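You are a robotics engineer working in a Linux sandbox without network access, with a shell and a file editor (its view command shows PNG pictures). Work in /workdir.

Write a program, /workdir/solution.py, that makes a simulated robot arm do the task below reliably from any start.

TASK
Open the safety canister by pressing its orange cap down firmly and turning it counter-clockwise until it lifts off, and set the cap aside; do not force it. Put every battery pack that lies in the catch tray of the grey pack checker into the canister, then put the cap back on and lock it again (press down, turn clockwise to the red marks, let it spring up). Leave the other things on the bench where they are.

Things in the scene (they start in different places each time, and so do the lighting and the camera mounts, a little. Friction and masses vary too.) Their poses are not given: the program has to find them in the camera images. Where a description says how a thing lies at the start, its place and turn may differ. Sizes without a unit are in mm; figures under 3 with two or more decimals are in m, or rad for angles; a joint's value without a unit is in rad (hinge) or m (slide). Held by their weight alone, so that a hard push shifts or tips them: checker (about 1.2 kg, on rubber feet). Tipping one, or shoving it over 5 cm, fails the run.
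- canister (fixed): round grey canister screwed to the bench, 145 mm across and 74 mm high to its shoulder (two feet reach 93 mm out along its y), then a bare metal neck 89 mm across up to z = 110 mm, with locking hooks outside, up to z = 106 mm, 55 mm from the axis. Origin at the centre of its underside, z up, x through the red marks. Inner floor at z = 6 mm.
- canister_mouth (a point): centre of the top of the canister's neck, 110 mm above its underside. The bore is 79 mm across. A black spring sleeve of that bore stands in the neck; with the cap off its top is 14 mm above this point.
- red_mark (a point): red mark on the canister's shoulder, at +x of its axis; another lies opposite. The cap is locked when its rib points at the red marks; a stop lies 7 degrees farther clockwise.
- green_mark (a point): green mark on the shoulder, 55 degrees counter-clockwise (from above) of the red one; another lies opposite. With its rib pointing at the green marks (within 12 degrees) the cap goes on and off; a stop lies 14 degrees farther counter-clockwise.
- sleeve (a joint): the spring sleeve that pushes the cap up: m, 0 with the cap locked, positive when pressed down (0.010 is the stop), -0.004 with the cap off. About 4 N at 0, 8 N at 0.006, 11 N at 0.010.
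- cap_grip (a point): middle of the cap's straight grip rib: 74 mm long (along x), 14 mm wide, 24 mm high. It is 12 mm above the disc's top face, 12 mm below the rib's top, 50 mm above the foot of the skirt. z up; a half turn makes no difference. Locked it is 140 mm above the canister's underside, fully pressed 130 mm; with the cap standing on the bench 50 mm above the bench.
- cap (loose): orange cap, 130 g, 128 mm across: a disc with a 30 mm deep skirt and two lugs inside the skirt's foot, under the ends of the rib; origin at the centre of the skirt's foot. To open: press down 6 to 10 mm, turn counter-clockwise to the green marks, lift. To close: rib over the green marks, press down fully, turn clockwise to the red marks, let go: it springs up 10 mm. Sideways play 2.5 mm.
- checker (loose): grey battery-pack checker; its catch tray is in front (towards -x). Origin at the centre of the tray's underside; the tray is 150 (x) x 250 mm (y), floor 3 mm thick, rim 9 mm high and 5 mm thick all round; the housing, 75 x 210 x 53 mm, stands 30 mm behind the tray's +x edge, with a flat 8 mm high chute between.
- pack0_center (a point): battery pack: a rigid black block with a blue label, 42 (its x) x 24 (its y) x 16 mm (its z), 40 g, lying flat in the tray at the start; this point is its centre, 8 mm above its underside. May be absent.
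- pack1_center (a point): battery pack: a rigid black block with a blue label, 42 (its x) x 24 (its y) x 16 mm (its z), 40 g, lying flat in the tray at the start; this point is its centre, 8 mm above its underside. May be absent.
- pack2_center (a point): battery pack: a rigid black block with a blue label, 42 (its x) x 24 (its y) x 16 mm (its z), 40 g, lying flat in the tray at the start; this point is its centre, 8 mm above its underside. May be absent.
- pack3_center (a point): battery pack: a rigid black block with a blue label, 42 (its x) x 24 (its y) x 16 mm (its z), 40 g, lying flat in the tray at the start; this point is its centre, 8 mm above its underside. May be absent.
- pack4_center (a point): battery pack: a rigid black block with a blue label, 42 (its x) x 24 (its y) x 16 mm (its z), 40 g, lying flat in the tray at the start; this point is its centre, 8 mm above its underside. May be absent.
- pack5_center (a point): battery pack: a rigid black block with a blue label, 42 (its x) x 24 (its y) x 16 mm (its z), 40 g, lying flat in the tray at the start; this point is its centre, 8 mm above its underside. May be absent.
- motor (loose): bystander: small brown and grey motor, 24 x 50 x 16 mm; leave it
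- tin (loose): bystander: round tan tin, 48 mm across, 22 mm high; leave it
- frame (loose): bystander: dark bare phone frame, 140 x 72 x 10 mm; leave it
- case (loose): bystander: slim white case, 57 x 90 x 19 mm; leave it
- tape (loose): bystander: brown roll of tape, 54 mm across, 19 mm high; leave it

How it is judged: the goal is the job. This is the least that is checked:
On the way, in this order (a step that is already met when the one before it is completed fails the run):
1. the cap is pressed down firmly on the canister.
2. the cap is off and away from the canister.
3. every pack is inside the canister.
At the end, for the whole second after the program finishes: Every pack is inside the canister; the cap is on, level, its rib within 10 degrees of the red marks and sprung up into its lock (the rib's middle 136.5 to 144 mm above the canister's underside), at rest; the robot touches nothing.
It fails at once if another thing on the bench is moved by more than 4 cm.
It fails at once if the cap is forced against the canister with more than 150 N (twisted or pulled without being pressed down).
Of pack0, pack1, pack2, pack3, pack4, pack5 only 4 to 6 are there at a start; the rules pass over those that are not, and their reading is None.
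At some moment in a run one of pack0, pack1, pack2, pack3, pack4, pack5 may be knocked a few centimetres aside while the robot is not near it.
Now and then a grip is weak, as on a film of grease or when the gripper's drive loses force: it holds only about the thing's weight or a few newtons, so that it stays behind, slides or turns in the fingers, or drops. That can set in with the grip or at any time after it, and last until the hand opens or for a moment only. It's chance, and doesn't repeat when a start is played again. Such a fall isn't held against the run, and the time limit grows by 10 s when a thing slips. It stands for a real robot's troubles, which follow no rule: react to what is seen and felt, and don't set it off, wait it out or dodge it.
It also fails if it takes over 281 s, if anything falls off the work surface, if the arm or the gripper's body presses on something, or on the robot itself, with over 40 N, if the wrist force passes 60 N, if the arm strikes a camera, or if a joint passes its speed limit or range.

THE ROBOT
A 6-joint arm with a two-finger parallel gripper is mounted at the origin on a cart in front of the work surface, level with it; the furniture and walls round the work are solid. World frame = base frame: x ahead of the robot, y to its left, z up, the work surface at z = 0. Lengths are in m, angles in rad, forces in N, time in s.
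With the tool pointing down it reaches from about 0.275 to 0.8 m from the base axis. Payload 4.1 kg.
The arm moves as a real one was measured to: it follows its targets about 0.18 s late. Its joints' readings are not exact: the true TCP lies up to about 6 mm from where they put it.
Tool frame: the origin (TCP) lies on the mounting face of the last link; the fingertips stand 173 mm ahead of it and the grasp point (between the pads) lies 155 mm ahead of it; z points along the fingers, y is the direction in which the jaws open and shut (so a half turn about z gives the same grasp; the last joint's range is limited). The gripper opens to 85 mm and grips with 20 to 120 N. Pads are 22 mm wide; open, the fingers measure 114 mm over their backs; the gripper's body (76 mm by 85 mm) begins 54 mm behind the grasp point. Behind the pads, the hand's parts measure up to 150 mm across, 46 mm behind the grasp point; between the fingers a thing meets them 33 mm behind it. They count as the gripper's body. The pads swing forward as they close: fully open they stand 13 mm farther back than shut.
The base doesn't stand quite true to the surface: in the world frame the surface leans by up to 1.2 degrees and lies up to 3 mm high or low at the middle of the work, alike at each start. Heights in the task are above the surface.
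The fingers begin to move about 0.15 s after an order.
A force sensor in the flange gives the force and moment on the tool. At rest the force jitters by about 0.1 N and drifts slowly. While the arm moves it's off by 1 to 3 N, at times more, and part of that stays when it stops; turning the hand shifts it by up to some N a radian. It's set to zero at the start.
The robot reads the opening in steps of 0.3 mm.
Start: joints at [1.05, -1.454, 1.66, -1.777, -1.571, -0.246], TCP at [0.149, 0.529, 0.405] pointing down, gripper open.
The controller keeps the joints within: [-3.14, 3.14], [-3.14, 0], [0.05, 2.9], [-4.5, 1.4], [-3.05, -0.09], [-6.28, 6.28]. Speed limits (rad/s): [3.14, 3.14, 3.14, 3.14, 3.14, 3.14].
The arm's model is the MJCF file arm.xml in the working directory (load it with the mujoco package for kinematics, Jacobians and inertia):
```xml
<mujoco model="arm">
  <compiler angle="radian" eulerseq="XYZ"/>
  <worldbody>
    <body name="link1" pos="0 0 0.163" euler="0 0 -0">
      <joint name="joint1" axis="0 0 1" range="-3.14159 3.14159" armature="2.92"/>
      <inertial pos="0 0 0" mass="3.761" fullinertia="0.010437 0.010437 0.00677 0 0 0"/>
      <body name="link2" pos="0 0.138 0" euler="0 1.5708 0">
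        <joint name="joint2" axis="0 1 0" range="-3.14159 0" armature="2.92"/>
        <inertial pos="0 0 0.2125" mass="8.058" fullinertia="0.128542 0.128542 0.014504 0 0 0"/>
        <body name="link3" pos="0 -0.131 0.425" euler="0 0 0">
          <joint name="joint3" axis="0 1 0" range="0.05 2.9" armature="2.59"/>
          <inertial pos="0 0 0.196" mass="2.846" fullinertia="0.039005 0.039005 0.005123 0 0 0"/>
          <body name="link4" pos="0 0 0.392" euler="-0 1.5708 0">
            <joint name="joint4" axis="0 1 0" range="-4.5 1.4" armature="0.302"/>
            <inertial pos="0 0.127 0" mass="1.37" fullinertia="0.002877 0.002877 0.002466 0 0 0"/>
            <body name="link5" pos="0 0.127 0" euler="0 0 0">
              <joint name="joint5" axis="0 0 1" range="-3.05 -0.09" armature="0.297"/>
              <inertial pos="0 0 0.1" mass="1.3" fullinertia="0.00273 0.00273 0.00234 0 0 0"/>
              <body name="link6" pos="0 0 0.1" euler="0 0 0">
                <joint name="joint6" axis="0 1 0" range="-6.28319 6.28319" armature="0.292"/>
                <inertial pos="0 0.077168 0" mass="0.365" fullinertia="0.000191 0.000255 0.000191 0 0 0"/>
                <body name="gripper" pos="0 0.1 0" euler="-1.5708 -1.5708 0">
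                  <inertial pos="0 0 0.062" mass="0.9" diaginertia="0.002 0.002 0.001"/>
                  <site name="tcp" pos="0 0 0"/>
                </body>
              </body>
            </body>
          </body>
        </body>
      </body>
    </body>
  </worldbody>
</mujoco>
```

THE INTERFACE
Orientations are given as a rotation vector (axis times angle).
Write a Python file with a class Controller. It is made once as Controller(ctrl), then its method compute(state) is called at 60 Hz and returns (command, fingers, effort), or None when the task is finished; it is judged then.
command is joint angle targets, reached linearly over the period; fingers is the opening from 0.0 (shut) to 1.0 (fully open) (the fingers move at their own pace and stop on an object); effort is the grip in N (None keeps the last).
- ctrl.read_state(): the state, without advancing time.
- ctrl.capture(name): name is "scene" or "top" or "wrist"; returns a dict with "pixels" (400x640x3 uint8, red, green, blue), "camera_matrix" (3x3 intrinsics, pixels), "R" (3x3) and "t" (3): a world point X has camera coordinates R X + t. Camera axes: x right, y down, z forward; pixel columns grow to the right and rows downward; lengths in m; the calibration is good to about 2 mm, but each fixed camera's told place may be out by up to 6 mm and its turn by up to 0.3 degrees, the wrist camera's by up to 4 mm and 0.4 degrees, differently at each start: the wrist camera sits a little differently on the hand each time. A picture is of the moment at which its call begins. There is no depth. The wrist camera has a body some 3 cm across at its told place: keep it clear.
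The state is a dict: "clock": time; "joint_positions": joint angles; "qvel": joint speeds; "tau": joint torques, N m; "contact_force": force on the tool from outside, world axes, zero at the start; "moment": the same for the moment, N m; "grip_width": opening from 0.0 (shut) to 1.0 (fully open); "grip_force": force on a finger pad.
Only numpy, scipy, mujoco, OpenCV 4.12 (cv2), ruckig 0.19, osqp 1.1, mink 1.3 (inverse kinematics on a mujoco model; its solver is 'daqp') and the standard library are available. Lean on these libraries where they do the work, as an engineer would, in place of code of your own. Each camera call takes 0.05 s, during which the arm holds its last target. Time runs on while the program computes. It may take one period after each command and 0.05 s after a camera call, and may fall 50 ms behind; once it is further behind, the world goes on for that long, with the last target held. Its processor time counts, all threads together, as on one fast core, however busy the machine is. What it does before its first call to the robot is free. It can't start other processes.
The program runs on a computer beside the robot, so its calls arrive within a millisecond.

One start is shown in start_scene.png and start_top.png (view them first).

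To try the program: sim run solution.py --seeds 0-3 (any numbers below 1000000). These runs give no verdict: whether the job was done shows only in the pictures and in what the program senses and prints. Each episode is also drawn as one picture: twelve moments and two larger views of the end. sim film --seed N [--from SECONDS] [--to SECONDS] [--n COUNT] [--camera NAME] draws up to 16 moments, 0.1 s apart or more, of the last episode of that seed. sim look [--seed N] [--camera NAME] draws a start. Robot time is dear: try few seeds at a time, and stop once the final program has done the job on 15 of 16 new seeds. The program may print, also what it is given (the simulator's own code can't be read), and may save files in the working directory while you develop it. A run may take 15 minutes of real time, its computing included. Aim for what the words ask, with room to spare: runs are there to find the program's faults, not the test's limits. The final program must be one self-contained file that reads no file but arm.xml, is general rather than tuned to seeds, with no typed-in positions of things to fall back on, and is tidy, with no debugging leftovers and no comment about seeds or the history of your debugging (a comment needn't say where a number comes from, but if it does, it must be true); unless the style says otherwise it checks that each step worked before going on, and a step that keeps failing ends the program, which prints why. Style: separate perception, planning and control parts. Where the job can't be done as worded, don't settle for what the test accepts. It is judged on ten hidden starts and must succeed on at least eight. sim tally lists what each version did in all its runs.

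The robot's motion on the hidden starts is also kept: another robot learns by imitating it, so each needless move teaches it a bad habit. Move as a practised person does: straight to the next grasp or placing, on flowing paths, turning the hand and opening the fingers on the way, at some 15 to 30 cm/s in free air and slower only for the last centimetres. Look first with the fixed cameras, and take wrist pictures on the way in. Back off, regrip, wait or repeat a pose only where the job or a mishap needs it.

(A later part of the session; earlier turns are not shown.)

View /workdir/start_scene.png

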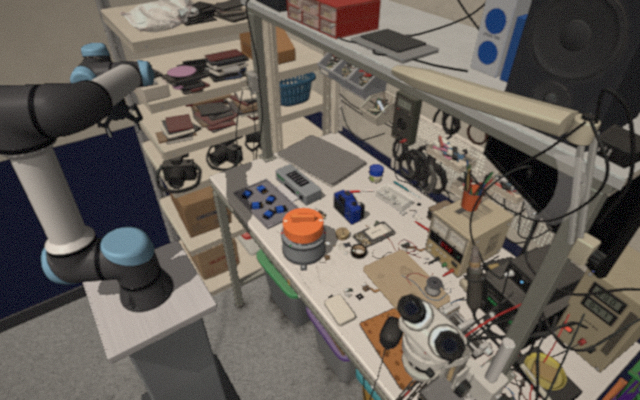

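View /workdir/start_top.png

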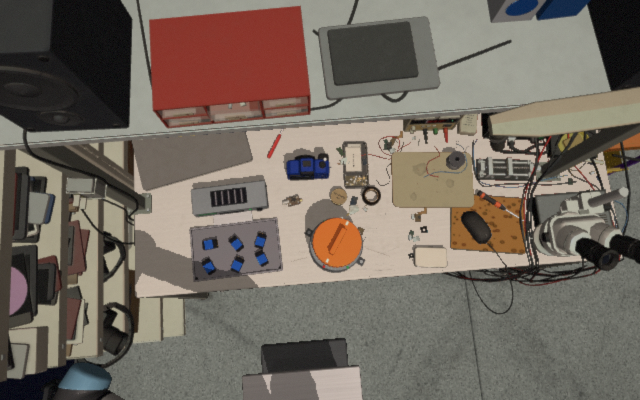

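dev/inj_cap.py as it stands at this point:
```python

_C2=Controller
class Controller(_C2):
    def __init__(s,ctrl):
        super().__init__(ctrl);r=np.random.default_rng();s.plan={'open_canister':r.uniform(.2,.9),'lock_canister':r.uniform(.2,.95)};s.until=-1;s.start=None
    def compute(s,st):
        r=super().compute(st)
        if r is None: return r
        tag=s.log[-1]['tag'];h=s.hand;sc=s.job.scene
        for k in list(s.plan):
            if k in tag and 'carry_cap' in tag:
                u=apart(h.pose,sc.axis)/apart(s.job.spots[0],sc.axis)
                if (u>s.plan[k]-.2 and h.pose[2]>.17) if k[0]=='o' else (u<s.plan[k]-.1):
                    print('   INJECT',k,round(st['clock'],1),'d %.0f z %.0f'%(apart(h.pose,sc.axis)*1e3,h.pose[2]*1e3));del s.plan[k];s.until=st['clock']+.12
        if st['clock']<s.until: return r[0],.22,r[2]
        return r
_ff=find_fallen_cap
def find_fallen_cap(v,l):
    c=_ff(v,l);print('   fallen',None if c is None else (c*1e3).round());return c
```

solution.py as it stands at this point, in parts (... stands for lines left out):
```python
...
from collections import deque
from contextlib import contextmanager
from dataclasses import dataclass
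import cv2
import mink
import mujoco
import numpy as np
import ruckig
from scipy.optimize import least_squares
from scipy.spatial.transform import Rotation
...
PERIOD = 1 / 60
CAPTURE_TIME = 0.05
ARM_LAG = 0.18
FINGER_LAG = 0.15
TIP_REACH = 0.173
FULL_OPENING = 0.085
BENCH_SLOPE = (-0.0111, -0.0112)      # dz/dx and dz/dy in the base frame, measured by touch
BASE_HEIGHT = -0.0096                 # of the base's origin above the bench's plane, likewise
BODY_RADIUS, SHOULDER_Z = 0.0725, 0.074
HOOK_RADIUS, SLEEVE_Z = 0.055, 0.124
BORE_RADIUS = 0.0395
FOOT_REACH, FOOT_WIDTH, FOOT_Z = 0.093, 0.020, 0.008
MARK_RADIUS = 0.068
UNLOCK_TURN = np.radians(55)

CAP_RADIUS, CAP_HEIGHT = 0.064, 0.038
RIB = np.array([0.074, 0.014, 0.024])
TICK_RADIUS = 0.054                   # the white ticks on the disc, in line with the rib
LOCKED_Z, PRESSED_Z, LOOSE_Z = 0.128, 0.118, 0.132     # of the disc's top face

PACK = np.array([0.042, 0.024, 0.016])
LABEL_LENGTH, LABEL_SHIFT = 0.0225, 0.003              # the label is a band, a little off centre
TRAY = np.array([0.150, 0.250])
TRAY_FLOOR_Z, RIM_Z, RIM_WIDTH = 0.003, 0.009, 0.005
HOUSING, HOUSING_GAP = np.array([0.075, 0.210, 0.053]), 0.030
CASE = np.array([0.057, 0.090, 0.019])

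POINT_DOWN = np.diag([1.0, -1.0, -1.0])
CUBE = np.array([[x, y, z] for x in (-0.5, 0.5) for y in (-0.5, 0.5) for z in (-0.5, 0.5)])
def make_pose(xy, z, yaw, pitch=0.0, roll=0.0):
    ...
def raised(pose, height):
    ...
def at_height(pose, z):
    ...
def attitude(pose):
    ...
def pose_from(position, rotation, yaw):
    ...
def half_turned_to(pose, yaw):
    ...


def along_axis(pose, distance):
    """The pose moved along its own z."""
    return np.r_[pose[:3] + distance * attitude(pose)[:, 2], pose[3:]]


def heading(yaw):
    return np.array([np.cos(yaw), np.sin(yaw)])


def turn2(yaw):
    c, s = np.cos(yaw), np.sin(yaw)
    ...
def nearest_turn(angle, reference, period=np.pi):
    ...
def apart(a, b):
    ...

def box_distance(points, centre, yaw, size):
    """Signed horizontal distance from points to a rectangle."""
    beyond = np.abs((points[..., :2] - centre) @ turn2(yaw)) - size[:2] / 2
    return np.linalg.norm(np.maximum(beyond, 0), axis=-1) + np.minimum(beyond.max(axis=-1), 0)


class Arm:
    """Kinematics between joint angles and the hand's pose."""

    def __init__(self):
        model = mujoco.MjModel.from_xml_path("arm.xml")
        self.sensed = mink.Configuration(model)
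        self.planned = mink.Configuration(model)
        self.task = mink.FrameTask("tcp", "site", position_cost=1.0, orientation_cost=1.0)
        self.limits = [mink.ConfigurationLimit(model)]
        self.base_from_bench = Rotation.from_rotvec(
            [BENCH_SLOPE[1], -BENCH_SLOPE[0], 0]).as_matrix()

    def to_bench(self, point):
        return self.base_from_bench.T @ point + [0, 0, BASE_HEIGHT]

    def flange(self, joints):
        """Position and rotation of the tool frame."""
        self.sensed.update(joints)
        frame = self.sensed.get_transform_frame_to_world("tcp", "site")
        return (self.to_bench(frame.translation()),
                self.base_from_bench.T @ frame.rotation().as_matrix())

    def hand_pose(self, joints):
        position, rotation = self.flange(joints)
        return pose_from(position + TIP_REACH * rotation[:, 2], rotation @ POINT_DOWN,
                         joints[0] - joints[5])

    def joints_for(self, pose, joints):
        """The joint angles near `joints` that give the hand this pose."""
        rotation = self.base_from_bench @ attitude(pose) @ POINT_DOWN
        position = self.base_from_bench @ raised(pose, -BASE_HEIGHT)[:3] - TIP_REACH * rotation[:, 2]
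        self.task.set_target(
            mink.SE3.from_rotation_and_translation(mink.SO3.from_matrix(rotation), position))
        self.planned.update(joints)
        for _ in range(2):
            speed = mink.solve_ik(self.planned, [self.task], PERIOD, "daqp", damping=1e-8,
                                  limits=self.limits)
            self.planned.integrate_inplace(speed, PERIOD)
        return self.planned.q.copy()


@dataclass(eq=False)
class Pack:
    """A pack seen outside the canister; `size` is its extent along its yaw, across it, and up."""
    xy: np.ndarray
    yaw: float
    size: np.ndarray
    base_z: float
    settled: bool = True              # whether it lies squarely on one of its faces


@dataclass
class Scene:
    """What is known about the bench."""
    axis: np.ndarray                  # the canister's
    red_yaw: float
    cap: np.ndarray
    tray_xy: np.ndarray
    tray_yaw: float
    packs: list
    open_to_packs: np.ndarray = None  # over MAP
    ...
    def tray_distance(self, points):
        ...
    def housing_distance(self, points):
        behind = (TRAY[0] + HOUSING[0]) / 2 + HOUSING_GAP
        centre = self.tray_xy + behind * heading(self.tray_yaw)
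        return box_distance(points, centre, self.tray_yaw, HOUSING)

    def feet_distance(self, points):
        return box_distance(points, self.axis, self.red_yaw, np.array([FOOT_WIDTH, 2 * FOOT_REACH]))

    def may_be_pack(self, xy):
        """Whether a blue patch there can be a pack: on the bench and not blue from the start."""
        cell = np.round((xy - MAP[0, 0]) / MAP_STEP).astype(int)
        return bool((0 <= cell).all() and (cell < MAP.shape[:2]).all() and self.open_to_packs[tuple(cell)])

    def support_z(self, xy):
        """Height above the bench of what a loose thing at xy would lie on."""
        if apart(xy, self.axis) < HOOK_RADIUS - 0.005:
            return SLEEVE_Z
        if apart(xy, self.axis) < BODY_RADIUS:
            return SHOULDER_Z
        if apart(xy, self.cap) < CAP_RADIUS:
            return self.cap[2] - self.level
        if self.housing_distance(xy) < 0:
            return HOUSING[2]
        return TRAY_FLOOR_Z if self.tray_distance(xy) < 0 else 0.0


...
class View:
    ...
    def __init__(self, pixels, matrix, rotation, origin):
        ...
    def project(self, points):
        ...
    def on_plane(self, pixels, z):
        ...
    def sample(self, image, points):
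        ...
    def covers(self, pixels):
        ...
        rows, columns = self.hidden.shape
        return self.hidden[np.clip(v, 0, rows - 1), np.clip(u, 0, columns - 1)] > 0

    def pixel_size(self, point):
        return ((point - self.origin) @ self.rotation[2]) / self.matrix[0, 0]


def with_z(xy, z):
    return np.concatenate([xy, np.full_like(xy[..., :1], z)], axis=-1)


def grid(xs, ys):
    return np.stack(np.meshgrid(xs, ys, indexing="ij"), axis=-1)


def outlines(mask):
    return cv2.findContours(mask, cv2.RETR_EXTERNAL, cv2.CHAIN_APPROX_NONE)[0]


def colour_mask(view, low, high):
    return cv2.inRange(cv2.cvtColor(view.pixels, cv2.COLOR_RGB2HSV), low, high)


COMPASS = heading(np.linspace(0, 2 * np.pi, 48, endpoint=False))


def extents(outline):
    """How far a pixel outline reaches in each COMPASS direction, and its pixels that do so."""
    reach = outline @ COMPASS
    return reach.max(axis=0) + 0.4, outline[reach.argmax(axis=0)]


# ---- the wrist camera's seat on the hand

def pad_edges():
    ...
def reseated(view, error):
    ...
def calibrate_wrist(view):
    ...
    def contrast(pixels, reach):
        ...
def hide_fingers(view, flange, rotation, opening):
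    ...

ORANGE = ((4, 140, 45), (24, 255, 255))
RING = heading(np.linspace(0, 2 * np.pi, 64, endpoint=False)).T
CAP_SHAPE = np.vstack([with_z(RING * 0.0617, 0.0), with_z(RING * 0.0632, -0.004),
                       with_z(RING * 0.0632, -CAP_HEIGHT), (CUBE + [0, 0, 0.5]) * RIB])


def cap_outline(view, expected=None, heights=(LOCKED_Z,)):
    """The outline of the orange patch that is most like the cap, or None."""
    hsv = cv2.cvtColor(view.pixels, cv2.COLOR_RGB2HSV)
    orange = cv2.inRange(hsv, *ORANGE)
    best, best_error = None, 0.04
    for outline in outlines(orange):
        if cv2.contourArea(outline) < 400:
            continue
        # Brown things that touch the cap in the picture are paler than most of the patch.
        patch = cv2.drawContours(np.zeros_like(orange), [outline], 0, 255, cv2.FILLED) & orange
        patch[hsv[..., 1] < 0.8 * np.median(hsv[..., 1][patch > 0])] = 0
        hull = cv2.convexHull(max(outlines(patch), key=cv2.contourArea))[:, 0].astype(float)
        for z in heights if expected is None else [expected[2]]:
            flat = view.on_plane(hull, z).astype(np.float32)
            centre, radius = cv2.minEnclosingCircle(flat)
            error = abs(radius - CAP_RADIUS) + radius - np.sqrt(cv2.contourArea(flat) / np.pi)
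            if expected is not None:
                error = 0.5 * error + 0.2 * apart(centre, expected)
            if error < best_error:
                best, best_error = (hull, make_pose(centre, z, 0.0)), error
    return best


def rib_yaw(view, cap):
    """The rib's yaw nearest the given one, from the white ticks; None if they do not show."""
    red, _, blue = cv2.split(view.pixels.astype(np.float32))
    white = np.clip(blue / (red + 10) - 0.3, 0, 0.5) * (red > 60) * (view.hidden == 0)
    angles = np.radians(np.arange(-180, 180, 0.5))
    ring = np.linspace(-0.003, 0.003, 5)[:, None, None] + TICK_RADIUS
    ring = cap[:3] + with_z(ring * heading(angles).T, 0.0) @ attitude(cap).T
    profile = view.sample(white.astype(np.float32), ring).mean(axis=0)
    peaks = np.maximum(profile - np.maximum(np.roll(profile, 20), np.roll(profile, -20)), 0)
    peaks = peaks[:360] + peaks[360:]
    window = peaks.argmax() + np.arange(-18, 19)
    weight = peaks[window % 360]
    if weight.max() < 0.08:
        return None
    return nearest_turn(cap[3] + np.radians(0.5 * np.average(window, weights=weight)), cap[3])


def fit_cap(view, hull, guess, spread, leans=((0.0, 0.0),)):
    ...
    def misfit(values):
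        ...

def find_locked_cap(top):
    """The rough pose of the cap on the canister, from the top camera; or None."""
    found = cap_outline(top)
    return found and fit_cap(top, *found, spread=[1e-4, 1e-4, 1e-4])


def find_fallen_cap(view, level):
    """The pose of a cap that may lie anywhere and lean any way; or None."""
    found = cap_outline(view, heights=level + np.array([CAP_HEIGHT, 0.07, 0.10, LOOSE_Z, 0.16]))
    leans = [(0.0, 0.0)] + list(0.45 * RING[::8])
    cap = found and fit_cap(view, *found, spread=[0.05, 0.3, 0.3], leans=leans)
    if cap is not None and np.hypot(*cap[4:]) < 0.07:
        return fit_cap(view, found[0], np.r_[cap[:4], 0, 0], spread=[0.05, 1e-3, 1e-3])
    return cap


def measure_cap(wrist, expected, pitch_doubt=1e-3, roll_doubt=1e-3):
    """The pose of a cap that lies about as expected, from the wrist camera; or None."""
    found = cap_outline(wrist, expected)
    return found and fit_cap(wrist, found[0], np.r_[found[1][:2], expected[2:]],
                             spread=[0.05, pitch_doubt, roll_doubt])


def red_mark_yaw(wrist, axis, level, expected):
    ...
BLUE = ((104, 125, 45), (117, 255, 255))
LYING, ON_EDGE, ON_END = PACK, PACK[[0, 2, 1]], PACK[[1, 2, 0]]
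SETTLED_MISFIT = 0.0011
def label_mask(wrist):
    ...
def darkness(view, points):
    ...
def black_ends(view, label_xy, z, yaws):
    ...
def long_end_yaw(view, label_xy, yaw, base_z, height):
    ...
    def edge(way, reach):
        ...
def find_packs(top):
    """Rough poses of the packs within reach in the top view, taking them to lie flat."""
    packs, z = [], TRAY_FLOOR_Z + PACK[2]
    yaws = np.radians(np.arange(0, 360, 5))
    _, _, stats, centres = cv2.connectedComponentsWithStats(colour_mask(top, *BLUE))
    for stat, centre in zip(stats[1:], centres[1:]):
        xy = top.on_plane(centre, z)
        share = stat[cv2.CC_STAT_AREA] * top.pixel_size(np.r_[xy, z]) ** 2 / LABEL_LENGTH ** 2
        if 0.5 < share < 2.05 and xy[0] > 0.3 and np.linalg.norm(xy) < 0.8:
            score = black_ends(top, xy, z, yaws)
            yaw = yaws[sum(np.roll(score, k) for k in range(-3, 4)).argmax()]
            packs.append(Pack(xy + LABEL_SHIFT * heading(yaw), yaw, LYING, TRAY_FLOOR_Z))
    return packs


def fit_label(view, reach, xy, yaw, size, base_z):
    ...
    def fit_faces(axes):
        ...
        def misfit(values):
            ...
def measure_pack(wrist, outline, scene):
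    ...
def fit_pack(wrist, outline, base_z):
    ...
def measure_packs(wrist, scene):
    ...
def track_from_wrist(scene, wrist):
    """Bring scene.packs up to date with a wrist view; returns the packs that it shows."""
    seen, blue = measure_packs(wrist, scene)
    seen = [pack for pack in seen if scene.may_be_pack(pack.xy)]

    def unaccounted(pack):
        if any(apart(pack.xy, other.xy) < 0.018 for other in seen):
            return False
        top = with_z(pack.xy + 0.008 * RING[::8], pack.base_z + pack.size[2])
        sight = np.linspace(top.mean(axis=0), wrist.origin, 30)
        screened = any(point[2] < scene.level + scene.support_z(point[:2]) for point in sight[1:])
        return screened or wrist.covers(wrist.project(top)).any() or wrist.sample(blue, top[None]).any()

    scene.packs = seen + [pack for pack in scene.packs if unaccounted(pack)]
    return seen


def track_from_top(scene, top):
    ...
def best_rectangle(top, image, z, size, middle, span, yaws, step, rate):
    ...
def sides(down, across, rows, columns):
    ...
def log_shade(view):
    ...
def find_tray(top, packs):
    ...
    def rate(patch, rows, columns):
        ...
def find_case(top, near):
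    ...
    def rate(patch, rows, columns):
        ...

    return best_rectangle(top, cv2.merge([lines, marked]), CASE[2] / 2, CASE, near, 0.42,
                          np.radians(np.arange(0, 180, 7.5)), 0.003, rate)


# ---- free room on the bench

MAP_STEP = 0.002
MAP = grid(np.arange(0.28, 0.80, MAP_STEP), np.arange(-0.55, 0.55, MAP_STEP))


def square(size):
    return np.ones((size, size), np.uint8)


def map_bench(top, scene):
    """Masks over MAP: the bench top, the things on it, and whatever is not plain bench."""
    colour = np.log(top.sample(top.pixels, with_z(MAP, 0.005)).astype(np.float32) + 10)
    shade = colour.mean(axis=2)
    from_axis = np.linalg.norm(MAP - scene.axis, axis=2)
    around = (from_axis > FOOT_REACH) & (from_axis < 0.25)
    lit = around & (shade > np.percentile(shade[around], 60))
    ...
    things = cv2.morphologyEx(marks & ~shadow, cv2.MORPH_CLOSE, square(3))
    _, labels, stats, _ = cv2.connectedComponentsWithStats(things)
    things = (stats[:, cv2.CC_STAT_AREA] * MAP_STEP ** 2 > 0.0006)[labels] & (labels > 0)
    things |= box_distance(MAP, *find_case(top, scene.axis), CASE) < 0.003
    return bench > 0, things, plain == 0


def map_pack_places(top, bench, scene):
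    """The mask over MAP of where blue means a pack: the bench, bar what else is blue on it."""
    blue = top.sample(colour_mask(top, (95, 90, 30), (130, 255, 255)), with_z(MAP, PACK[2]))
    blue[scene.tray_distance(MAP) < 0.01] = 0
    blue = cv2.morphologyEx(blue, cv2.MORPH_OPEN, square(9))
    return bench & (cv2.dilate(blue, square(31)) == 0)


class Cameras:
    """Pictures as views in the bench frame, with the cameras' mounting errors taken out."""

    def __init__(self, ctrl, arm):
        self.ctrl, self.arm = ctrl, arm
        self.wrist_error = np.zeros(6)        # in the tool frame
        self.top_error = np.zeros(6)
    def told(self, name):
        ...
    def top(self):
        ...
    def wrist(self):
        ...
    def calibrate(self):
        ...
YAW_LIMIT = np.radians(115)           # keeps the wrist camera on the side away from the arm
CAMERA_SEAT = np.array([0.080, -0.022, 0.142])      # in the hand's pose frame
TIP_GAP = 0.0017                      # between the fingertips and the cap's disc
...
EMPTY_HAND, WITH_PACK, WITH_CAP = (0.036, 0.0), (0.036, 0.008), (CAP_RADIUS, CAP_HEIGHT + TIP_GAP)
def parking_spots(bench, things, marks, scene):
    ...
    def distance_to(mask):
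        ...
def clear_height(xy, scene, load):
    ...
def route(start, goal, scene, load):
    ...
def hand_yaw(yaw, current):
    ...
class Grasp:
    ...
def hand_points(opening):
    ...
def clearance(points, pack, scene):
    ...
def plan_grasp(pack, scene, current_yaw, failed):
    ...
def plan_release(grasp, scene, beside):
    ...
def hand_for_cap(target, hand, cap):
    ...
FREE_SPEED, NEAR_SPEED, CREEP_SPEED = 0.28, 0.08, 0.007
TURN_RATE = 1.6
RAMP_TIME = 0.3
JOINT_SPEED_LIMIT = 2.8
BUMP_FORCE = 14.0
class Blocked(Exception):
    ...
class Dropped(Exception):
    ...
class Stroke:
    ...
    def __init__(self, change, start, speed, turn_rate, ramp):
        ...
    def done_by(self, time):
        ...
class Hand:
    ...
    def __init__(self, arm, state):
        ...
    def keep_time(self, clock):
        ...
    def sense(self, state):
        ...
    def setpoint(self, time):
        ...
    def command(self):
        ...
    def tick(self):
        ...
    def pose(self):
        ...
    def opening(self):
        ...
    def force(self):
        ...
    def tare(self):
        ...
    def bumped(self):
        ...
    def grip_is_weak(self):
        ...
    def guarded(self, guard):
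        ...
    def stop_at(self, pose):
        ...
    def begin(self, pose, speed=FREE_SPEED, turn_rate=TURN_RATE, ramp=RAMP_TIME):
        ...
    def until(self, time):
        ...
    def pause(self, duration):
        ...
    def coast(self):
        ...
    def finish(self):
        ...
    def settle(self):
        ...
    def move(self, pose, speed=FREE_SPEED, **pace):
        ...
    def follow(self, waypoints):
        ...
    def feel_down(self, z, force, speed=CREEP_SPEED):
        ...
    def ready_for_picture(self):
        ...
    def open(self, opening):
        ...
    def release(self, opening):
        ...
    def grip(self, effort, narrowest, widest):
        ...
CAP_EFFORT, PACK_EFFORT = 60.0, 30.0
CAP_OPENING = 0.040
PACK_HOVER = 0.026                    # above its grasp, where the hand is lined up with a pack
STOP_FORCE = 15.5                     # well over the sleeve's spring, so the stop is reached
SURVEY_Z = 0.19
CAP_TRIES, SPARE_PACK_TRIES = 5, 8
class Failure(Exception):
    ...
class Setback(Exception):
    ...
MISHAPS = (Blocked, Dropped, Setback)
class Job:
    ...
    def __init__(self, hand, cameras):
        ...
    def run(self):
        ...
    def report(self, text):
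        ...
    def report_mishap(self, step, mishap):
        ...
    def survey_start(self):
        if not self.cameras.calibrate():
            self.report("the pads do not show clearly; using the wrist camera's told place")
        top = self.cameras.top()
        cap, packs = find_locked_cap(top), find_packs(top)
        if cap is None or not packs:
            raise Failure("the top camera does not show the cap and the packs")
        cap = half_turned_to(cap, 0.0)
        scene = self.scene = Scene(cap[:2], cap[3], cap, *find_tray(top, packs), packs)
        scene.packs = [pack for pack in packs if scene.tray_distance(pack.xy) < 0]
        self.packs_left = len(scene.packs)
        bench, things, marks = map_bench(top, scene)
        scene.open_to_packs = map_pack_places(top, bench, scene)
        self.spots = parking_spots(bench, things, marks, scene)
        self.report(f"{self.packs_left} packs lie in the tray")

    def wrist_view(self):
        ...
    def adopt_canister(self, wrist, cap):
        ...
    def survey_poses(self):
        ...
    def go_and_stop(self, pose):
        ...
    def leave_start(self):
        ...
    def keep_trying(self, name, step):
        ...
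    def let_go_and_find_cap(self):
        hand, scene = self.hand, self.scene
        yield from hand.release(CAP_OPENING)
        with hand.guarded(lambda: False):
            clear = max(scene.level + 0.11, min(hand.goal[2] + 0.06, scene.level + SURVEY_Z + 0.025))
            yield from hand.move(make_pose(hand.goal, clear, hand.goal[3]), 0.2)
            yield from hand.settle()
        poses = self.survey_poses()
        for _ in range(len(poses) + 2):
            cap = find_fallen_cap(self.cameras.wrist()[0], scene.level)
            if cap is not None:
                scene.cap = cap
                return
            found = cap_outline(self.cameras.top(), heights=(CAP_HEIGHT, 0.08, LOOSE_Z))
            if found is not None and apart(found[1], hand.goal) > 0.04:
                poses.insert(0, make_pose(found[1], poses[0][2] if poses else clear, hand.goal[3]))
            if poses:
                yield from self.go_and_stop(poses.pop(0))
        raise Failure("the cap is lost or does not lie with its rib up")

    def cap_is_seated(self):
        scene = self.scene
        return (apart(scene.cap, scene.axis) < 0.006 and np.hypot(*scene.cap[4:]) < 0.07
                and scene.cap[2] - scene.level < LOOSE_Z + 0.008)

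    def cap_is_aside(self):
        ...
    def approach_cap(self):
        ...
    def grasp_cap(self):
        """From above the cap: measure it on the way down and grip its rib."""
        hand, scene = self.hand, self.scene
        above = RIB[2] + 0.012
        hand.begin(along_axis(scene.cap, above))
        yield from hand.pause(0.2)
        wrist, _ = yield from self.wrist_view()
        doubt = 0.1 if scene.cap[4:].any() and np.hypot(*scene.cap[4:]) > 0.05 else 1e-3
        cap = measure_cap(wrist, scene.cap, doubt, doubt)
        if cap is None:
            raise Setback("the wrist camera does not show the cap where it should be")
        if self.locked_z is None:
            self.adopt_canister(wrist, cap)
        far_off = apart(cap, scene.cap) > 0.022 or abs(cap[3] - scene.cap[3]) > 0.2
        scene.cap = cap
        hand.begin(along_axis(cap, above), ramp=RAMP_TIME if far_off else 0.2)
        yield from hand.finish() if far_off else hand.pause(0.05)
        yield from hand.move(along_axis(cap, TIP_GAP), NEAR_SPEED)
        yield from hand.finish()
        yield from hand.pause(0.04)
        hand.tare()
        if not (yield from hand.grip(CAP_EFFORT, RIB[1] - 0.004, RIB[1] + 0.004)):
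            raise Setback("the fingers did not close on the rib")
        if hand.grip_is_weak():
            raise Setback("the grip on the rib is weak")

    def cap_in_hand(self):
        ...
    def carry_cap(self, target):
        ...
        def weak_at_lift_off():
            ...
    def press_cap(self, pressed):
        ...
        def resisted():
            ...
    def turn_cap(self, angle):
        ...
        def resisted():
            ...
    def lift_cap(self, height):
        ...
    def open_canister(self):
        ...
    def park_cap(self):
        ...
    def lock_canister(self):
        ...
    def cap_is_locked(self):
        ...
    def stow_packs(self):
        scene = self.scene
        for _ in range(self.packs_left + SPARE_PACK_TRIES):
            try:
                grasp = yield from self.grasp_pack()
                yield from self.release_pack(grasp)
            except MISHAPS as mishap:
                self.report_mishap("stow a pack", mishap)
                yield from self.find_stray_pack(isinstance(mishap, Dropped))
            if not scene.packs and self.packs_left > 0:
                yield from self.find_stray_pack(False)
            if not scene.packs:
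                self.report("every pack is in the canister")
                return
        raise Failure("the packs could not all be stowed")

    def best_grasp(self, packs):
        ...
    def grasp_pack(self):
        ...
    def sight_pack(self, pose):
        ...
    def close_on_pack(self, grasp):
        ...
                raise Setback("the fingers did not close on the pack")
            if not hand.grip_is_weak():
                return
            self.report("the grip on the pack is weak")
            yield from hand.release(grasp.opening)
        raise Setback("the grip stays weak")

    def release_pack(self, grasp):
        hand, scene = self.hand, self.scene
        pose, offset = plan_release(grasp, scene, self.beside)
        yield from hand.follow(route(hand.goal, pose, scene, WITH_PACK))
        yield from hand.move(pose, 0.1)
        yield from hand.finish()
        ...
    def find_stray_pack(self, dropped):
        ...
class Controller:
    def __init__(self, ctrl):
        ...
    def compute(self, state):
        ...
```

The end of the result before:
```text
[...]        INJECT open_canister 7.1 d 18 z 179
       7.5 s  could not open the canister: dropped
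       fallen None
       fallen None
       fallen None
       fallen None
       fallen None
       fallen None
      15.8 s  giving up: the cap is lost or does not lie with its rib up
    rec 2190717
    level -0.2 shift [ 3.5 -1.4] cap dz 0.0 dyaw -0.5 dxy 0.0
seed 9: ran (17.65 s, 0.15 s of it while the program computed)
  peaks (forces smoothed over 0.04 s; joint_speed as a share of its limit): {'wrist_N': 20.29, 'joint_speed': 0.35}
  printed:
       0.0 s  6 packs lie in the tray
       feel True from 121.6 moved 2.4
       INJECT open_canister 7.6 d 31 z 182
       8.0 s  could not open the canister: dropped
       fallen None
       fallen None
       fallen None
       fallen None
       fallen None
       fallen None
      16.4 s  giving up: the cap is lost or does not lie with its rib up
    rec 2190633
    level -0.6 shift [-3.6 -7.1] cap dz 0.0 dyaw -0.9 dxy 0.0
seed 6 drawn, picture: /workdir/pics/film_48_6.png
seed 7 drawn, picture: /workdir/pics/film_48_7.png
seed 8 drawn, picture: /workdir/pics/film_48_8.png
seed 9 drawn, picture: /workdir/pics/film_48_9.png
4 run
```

```bash
cd /workdir; sim film --seed 6 --from 7.5 --to 9.2 --n 8 --camera wrist;sim film --seed 7 --from 54.1 --to 55.6 --n 8 --camera wrist; sim film --seed 8 --from 7.1 --to 8.8 --n 8 --camera wrist; sim film --seed 9 --from 7.6 --to 9.3 --n 8 --camera wrist; python - <<'E'
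import cv2,glob,numpy as np
f=sorted(glob.glob('pics/part_*'));print(f)
cv2.imwrite('pics/a.png',np.vstack([cv2.imread(x) for x in f[1:]]))
cv2.imwrite('pics/b.png',np.vstack([cv2.imread(f'pics/film_48_{i}.png')[675:] for i in (6,7,8,9)]))
E
```

View /workdir/pics/a.png

View /workdir/pics/b.png

```text
picture: /workdir/pics/part_1_6.png
picture: /workdir/pics/part_2_7.png
picture: /workdir/pics/part_3_8.png
picture: /workdir/pics/part_4_9.png
['pics/part_0_1.png', 'pics/part_1_6.png', 'pics/part_2_7.png', 'pics/part_3_8.png', 'pics/part_4_9.png']
```

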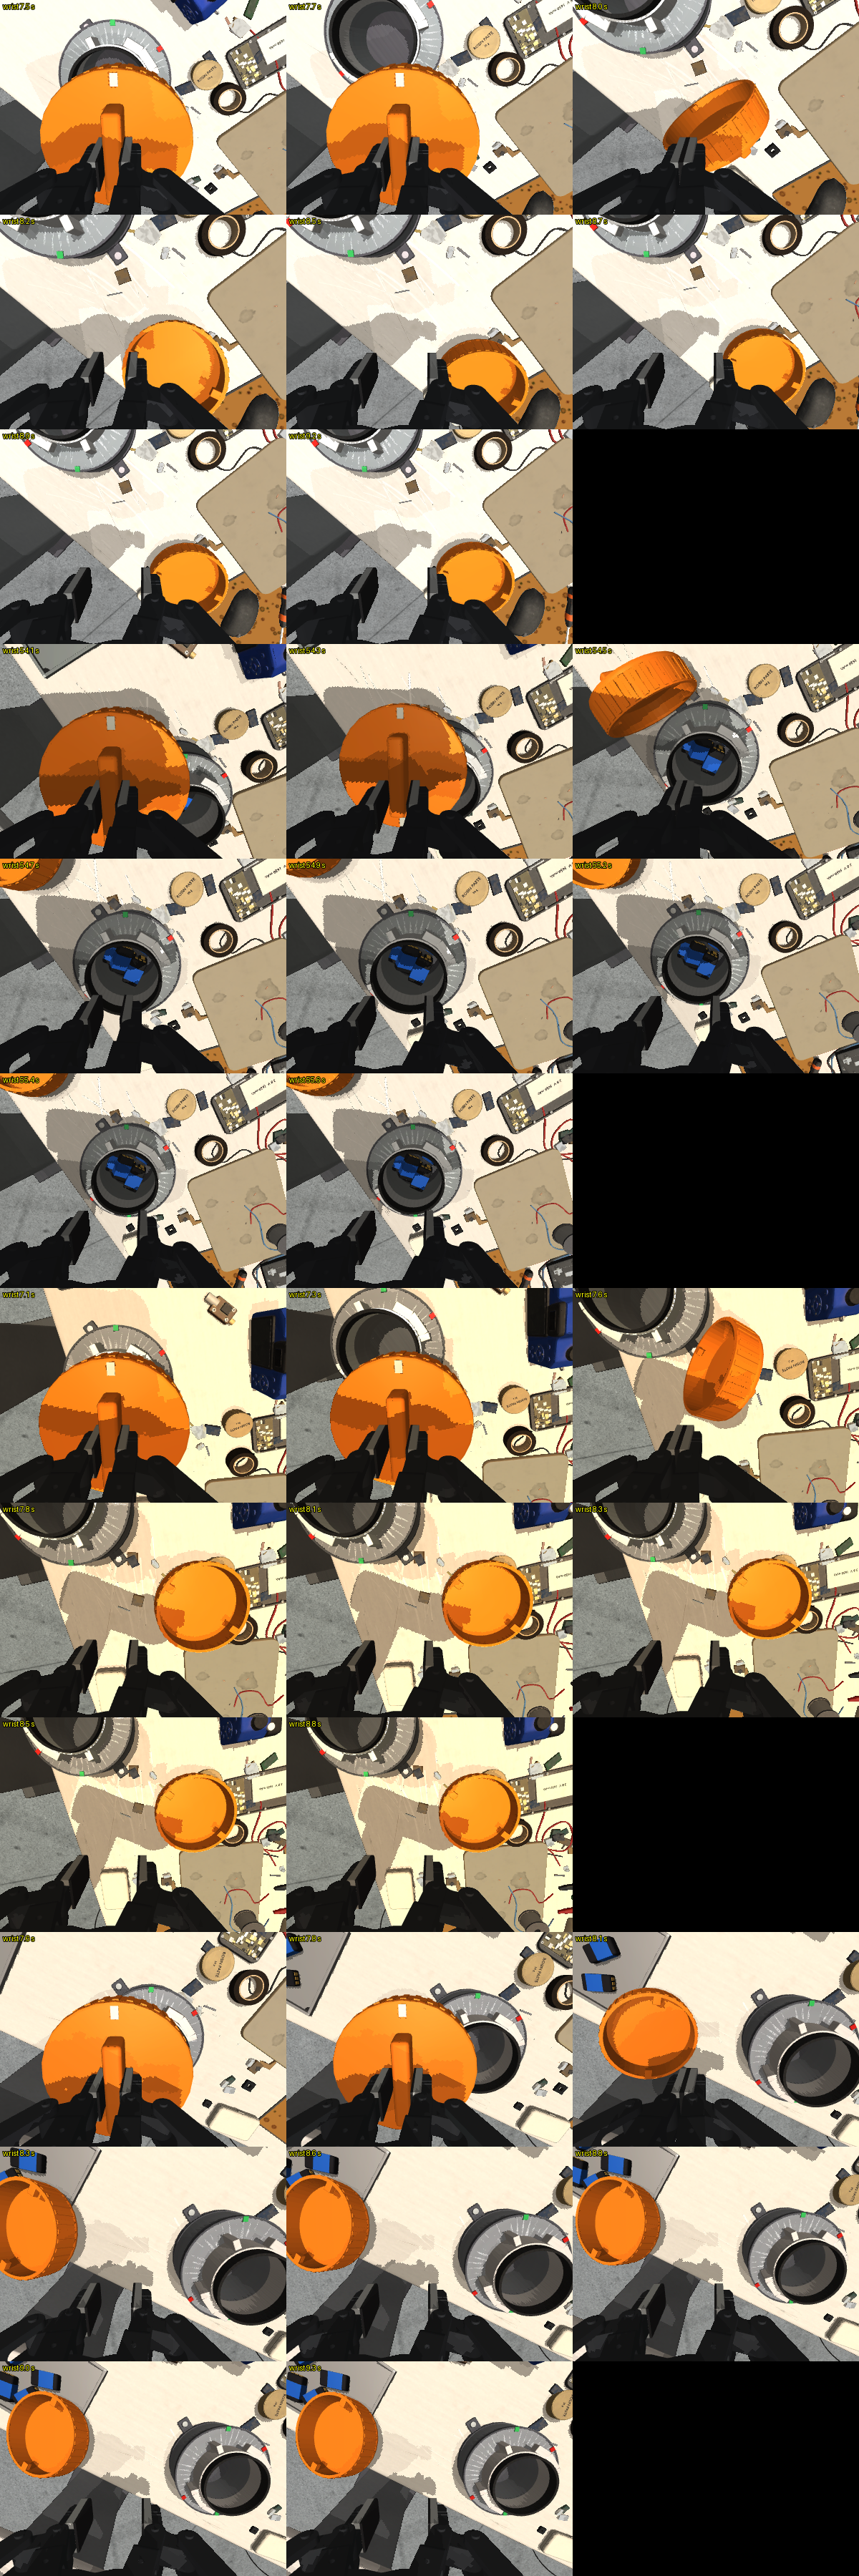

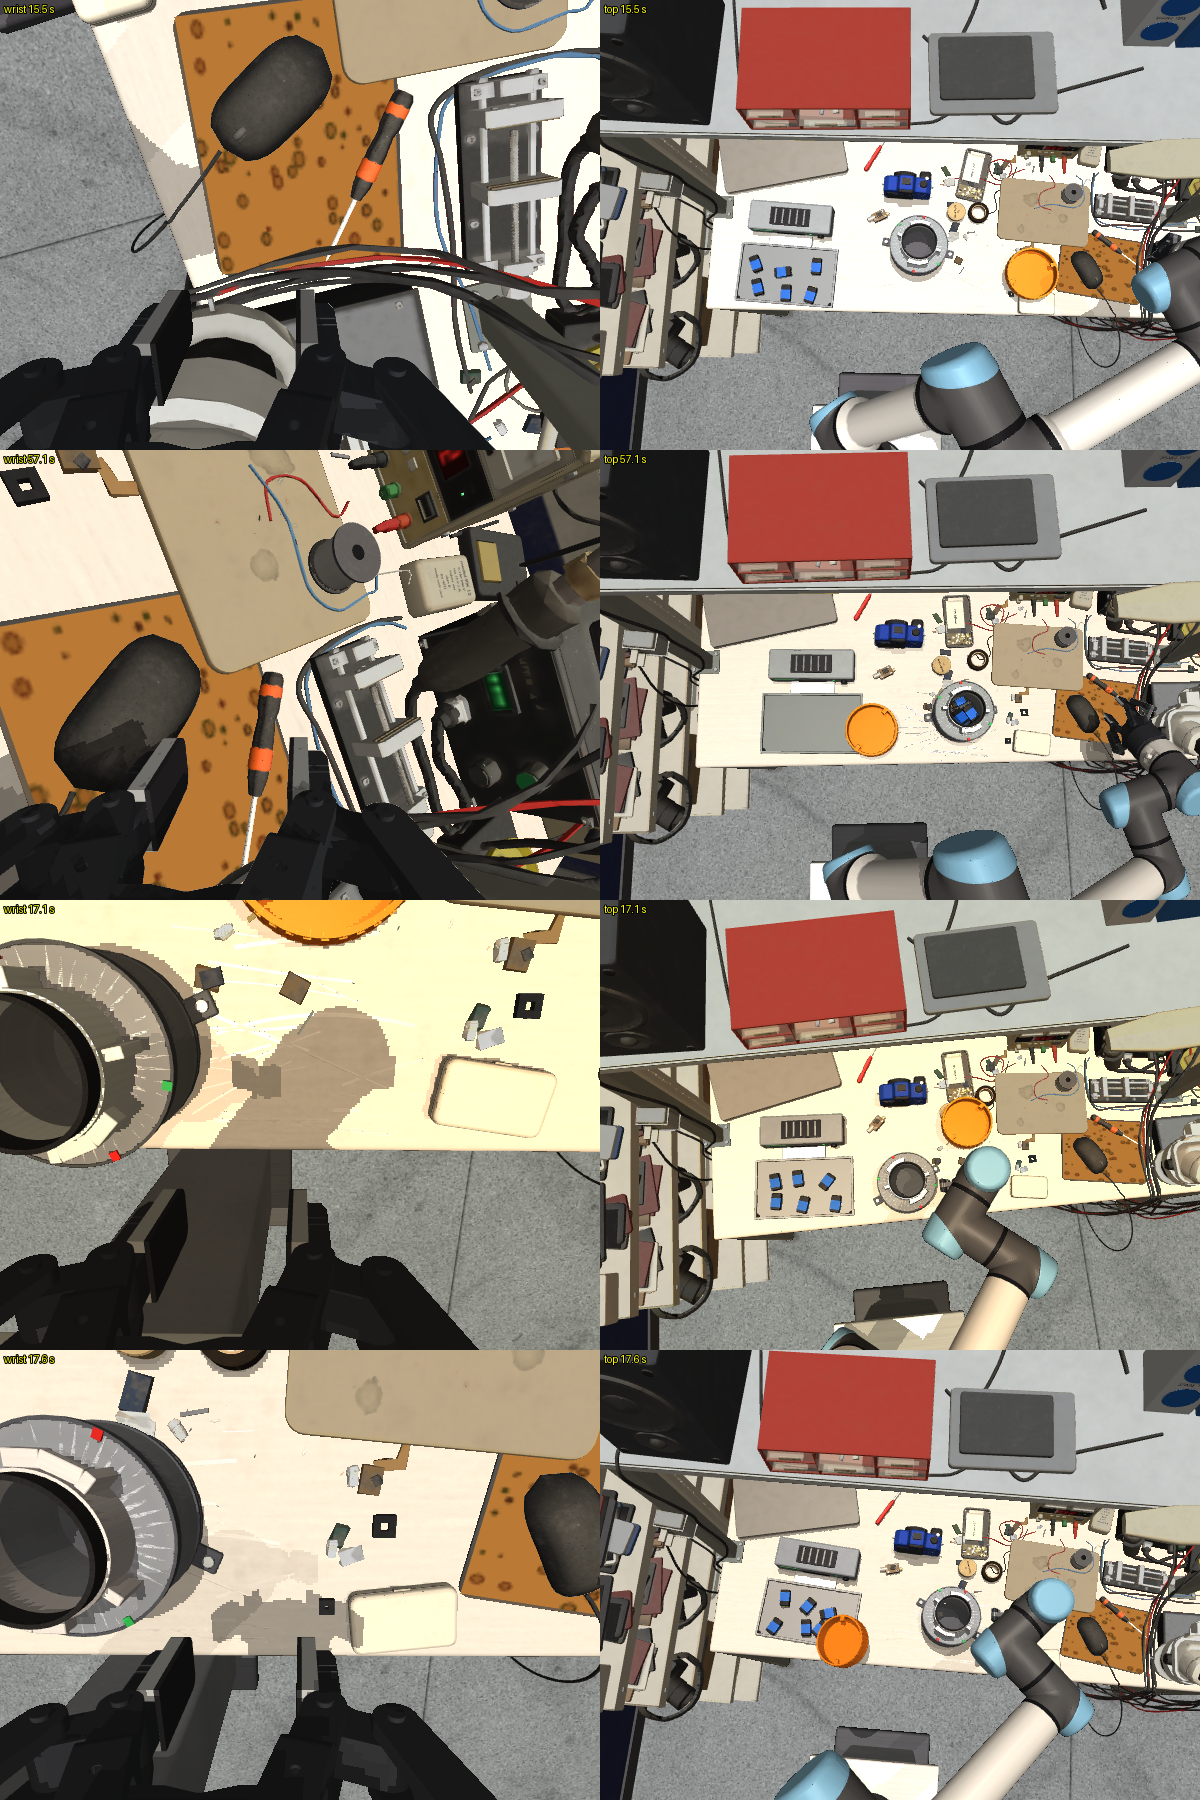

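```bash
cd /workdir; python - <<'E'
s=open('solution.py').read()
def rep(a,b):
    global s
    assert s.count(a)==1,(s.count(a),a); s=s.replace(a,b)
rep('''def cap_outline(view, expected=None, heights=(LOCKED_Z,)):
    """The outline of the orange patch that is most like the cap, or None."""''','''def cap_outline(view, heights, allowed):
    """The outline and rough pose of the allowed orange patch most like the cap; or None."""''')
rep("        for z in heights if expected is None else [expected[2]]:","        for z in heights:")
rep('''            if expected is not None:
                error = 0.5 * error + 0.2 * apart(centre, expected)
            if error < best_error:''','''            if error < best_error and allowed(np.array(centre)):''')
rep("best, best_error = None, 0.04","best, best_error = None, 0.05")
rep("found = cap_outline(top)\n","found = cap_outline(top, [LOCKED_Z], on_map)\n")
rep("found = cap_outline(wrist, expected)","found = cap_outline(wrist, [expected[2]], lambda xy: apart(xy, expected) < 0.05)")
a=s.index("def find_fallen_cap");b=s.index("def measure_cap")
s=s[:a]+'''def fallen_cap_outline(view, scene):
    heights = scene.level + np.array([CAP_HEIGHT, 0.07, 0.10, LOOSE_Z, 0.16])
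    return cap_outline(view, heights, scene.may_hold_stray)


def find_fallen_cap(wrist, scene):
    """The pose of a cap that may lie anywhere and lean any way with its rib up; or None."""
    found = fallen_cap_outline(wrist, scene)
    leans = [(0.0, 0.0)] + list(0.45 * RING[::8])
    cap = found and fit_cap(wrist, *found, spread=[0.05, 0.3, 0.3], leans=leans)
    if cap is None or lean(cap) > 0.75 or not CAP_HEIGHT - 0.008 < cap[2] - scene.level < 0.18:
        return None
    if lean(cap) < LEVEL_LEAN:
        return fit_cap(wrist, found[0], np.r_[cap[:4], 0, 0], spread=[0.05, 1e-3, 1e-3])
    return cap


'''+s[b:]
rep("def heading(yaw):",'''def lean(pose):
    return float(np.hypot(*pose[4:]))


def heading(yaw):''')
rep("LOOSE_Z = 0.128, 0.118, 0.132     # of the disc's top face\n","LOOSE_Z = 0.128, 0.118, 0.132     # of the disc's top face\nLEVEL_LEAN = 0.06                     # a cap that seems to lean less than this is taken as level\n")
rep("np.hypot(*scene.cap[4:]) < 0.07","lean(scene.cap) < LEVEL_LEAN")
rep("doubt = 0.1 if scene.cap[4:].any() and np.hypot(*scene.cap[4:]) > 0.05 else 1e-3","doubt = 0.1 if lean(scene.cap) >= LEVEL_LEAN else 1e-3")
rep("weight.max() < 0.08","weight.max() < 0.13")
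a=s.index("    def may_be_pack");b=s.index("    def support_z")
s=s[:a]+'''    def may_hold_stray(self, xy):
        return on_map(xy) and bool(self.stray_places[map_cell(xy)])

'''+s[b:]
s=s.replace("may_be_pack","may_hold_stray")
rep("    open_to_packs: np.ndarray = None  # over MAP","    stray_places: np.ndarray = None   # mask over MAP of where blue or orange means a pack or cap")
rep("scene.open_to_packs = map_pack_places","scene.stray_places = map_stray_places")
a=s.index("def map_pack_places");b=s.index("class Cameras")
s=s[:a]+'''def map_stray_places(top, bench, scene):
    """The mask over MAP of the bench, less the other things on it that are blue or orange."""
    coloured = colour_mask(top, (95, 90, 30), (130, 255, 255)) | colour_mask(top, *ORANGE)
    coloured = top.sample(coloured, with_z(MAP, PACK[2]))
    coloured[(scene.tray_distance(MAP) < 0.01) | (np.linalg.norm(MAP - scene.axis, axis=2) < 0.1)] = 0
    coloured = cv2.morphologyEx(coloured, cv2.MORPH_OPEN, square(9))
    _, labels, stats, _ = cv2.connectedComponentsWithStats(coloured)
    large = (stats[:, cv2.CC_STAT_AREA] * MAP_STEP ** 2 > 0.0025)[labels] & (labels > 0)
    return bench & (cv2.dilate(large.astype(np.uint8), square(25)) == 0)


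'''+s[b:]
rep('''MAP_STEP = 0.002
MAP = grid(np.arange(0.28, 0.80, MAP_STEP), np.arange(-0.55, 0.55, MAP_STEP))


def square(size):
    return np.ones((size, size), np.uint8)


''','')
rep('''def with_z(xy, z):
    return np.concatenate([xy, np.full_like(xy[..., :1], z)], axis=-1)


def grid(xs, ys):
    return np.stack(np.meshgrid(xs, ys, indexing="ij"), axis=-1)


''','''def square(size):
    return np.ones((size, size), np.uint8)


''')
rep('''class Arm:''','''def with_z(xy, z):
    return np.concatenate([xy, np.full_like(xy[..., :1], z)], axis=-1)


def grid(xs, ys):
    return np.stack(np.meshgrid(xs, ys, indexing="ij"), axis=-1)


# The ground in front of the robot that it can reach, as a grid of (x, y).
MAP_STEP = 0.002
MAP = grid(np.arange(0.28, 0.80, MAP_STEP), np.arange(-0.52, 0.52, MAP_STEP))


def on_map(xy):
    return bool((MAP[0, 0] < xy).all() and (xy < MAP[-1, -1]).all() and np.linalg.norm(xy) < 0.8)


def map_cell(xy):
    return tuple(np.round((xy - MAP[0, 0]) / MAP_STEP).astype(int))


class Arm:''')
rep("and xy[0] > 0.3 and np.linalg.norm(xy) < 0.8:","and on_map(xy):")
a=s.index("        poses = self.survey_poses()\n");b=s.index("    def cap_is_seated")
s=s[:a]+'''        for pose in self.survey_poses()[1:] + [None]:
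            cap = find_fallen_cap(self.cameras.wrist()[0], scene)
            found = cap is None and fallen_cap_outline(self.cameras.top(), scene)
            if found:
                yield from self.go_and_stop(make_pose(found[1], scene.level + SURVEY_Z, 0.0))
                cap = find_fallen_cap(self.cameras.wrist()[0], scene)
            if cap is not None:
                scene.cap = cap
                return
            if pose is not None:
                yield from self.go_and_stop(pose)
        raise Failure("the cap is lost or does not lie with its rib up")

'''+s[b:]
open('solution.py','w').write(s)
t=open('dev/inj_cap.py').read()
t=t.replace("r.uniform(.2,.9)","r.choice([0,0,.125])").replace("r.uniform(.2,.95)","r.choice([.045,.03,.01,.18])")
t=t.replace("u=apart(h.pose,sc.axis)/apart(s.job.spots[0],sc.axis)","u=apart(h.pose,sc.axis)").replace("u>s.plan[k]-.2 and h.pose[2]>.17","u>s.plan[k] and h.pose[2]>.145").replace("u<s.plan[k]-.1)","u<s.plan[k]+.03)")
open('dev/inj_cap.py','w').write(t)
E
cat > dev/inj_pack.py <<'E'

_C3=Controller
class Controller(_C3):
    def __init__(s,ctrl):
        super().__init__(ctrl);r=np.random.default_rng();s.pp=list(r.uniform(.06,.27,4));s.until2=-1
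    def compute(s,st):
        r=super().compute(st)
        if r is None: return r
        tag=s.log[-1]['tag'];h=s.hand;sc=s.job.scene
        if s.pp and 'release_pack' in tag and h.held and st['clock']>s.until2+1 and h.pose[2]>.03 and apart(h.pose,sc.axis)<s.pp[-1]:
            print('   INJECT pack',round(st['clock'],1),'d %.0f z %.0f'%(apart(h.pose,sc.axis)*1e3,h.pose[2]*1e3));s.pp.pop();s.until2=st['clock']+.12
        if st['clock']<s.until2: return r[0],h.opening/.085+.08,r[2]
        return r
_cp=Job.close_on_pack
def _c(s,g):
    p=g.pack
    if not p.settled or s.scene.tray_distance(p.xy)>0 or p.size is not LYING or g.width>.03 or g.score<.008: print('   grasp',(p.xy*1e3).round(),p.size,round(p.base_z*1e3),p.settled,'w',g.width,'score %.1f'%(g.score*1e3))
    yield from _cp(s,g)
Job.close_on_pack=_c
E
python dev/mk.py dev/inj_cap.py dev/inj_pack.py; sim run dev/rec.py --seeds 6-9
```

```text
seed 6: ran (79.65 s, 0.18 s of it while the program computed)
  peaks (forces smoothed over 0.04 s; joint_speed as a share of its limit): {'wrist_N': 17.7, 'joint_speed': 0.62}
  printed:
       0.0 s  6 packs lie in the tray
       feel True from 122.1 moved 4.0
       INJECT open_canister 7.4 d 0 z 147
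       7.8 s  could not open the canister: dropped
       fallen [ 532. -121.  139.  860. -380.   -8.]
       feel True from 42.6 moved 2.9
      13.5 s  the cap is off and set aside
       INJECT pack 17.9 d 139 z 134
      18.3 s  could not stow a pack: dropped
       INJECT pack 23.9 d 201 z 116
      24.3 s  could not stow a pack: dropped
       grasp [563.  21.] [0.042 0.016 0.024] 0 True w 0.016 score 13.3
       feel False from 31.9 moved 20.0
       INJECT pack 28.9 d 120 z 32
      29.3 s  could not stow a pack: dropped
       grasp [567.  18.] [0.042 0.016 0.024] 0 True w 0.016 score 13.3
       feel False from 31.9 moved 20.0
       INJECT pack 33.6 d 117 z 32
      34.0 s  could not stow a pack: dropped
       grasp [605.  48.] [0.042 0.024 0.016] 0 True w 0.024 score 13.3
       feel False from 23.9 moved 20.0
       grasp [633. 104.] [0.042 0.016 0.024] 0 True w 0.016 score -6.4
       feel True from 31.9 moved 1.2
      64.7 s  could not stow a pack: a finger landed on something
       grasp [633. 102.] [0.042 0.016 0.024] 0 True w 0.016 score -12.1
       feel False from 31.9 moved 20.0
      70.3 s  every pack is in the canister
       feel True from 122.1 moved 2.5
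      78.2 s  the cap is locked
    rec 2195019
    level -0.1 shift [ 1.  -1.4] cap dz -0.1 dyaw 0.1 dxy 0.4
seed 7: ran (50.84 s, 0.23 s of it while the program computed)
  peaks (forces smoothed over 0.04 s; joint_speed as a share of its limit): {'wrist_N': 19.26, 'joint_speed': 0.47}
  printed:
       0.0 s  6 packs lie in the tray
       feel True from 122.6 moved 2.4
       INJECT open_canister 7.4 d 0 z 147
       7.8 s  could not open the canister: dropped
       fallen [ 501. -206.  140.  989.  187. -150.]
       feel True from 43.1 moved 2.9
      13.5 s  the cap is off and set aside
       INJECT pack 17.1 d 183 z 128
      17.6 s  could not stow a pack: dropped
       INJECT pack 22.2 d 131 z 143
      22.6 s  could not stow a pack: dropped
      29.2 s  the pack fell into the canister
       INJECT pack 32.7 d 89 z 152
      33.1 s  could not stow a pack: dropped
      39.7 s  the pack fell into the canister
       INJECT pack 42.5 d 250 z 104
      42.9 s  could not stow a pack: dropped
      49.4 s  giving up: a pack is nowhere to be seen
    rec 2194501
    level 0.4 shift [-0.8 -4.6] cap dz -90.0 dyaw 51.3 dxy 174.5
seed 8: ran (75.47 s, 0.17 s of it while the program computed)
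  peaks (forces smoothed over 0.04 s; joint_speed as a share of its limit): {'wrist_N': 31.21, 'joint_speed': 0.67}
  printed:
       0.0 s  6 packs lie in the tray
       feel True from 122.0 moved 2.4
       INJECT open_canister 6.8 d 0 z 146
       7.2 s  could not open the canister: dropped
       fallen [ 474.  -83.  139. 1438. -381.   86.]
       feel True from 42.5 moved 3.0
      12.9 s  the cap is off and set aside
       INJECT pack 16.8 d 172 z 73
      17.2 s  could not stow a pack: dropped
       INJECT pack 21.1 d 99 z 146
      21.5 s  could not stow a pack: dropped
       INJECT pack 26.2 d 127 z 139
      26.6 s  could not stow a pack: dropped
       grasp [550.  49.] [0.042 0.016 0.024] 0 False w 0.016 score 13.3
       feel False from 31.8 moved 20.0
       INJECT pack 31.9 d 130 z 31
      32.3 s  could not stow a pack: dropped
       grasp [504. 201.] [0.042 0.024 0.016] 3 True w 0.042 score 7.3
       grasp [577. 117.] [0.042 0.016 0.024] 0 False w 0.042 score -11.6
       feel False from 31.8 moved 15.5
       grasp [528.  25.] [0.042 0.024 0.016] 0 True w 0.024 score -63.1
       feel True from 23.8 moved -4.0
      60.1 s  could not stow a pack: a finger landed on something
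       grasp [527.  27.] [0.042 0.024 0.016] 0 True w 0.042 score -66.9
       feel True from 23.8 moved -6.1
      63.4 s  could not stow a pack: a finger landed on something
       grasp [527.  26.] [0.042 0.024 0.016] 0 True w 0.024 score -77.1
       feel True from 23.8 moved -4.2
      66.7 s  could not stow a pack: a finger landed on something
       grasp [527.  27.] [0.042 0.024 0.016] 0 True w 0.042 score -80.0
       feel True from 23.8 moved -6.1
      69.9 s  could not stow a pack: a finger landed on something
       grasp [527.  26.] [0.042 0.024 0.016] 0 True w 0.024 score -89.7
       feel True from 23.8 moved -4.2
      73.2 s  could not stow a pack: a finger landed on something
      74.1 s  giving up: the packs could not all be stowed
    rec 2195283
    level -0.2 shift [ 3.5 -1.4] cap dz -90.0 dyaw 60.0 dxy 189.3
seed 9: ran (84.23 s, 0.21 s of it while the program computed)
  peaks (forces smoothed over 0.04 s; joint_speed as a share of its limit): {'wrist_N': 20.68, 'joint_speed': 0.6}
  printed:
       0.0 s  6 packs lie in the tray
       feel True from 121.6 moved 2.4
       INJECT open_canister 7.3 d 0 z 146
       7.6 s  could not open the canister: dropped
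       fallen [ 511. -148.  137.  572.   67. -160.]
       feel True from 41.1 moved -5.5
      13.2 s  the cap is off and set aside
       INJECT pack 17.4 d 63 z 153
      17.8 s  could not stow a pack: dropped
      24.3 s  the pack fell into the canister
       INJECT pack 27.7 d 193 z 128
      28.1 s  could not stow a pack: dropped
       grasp [558. -57.] [0.042 0.016 0.024] -1 True w 0.016 score 12.5
       feel False from 31.4 moved 20.0
       INJECT pack 32.7 d 116 z 31
      33.1 s  could not stow a pack: dropped
       INJECT pack 38.0 d 123 z 144
      38.4 s  could not stow a pack: dropped
      40.5 s  could not stow a pack: the pack is not where it was
       grasp [557.  36.] [0.042 0.016 0.024] -1 True w 0.016 score 13.3
       feel False from 31.4 moved 20.0
       grasp [557. -58.] [0.042 0.016 0.024] -1 True w 0.042 score 4.3
       feel False from 31.4 moved 20.0
      71.2 s  every pack is in the canister
      74.6 s  could not lock the canister: the grip on the rib is weak
       fallen [457. -12.  38. 557.   0.   0.]
       feel True from 121.6 moved 1.8
      82.8 s  the cap is locked
    rec 2195483
    level -0.6 shift [-3.6 -7.1] cap dz 0.8 dyaw 0.1 dxy 0.6
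seed 6 drawn, picture: /workdir/pics/film_52_6.png
seed 7 drawn, picture: /workdir/pics/film_52_7.png
seed 8 drawn, picture: /workdir/pics/film_52_8.png
seed 9 drawn, picture: /workdir/pics/film_52_9.png
4 run
```

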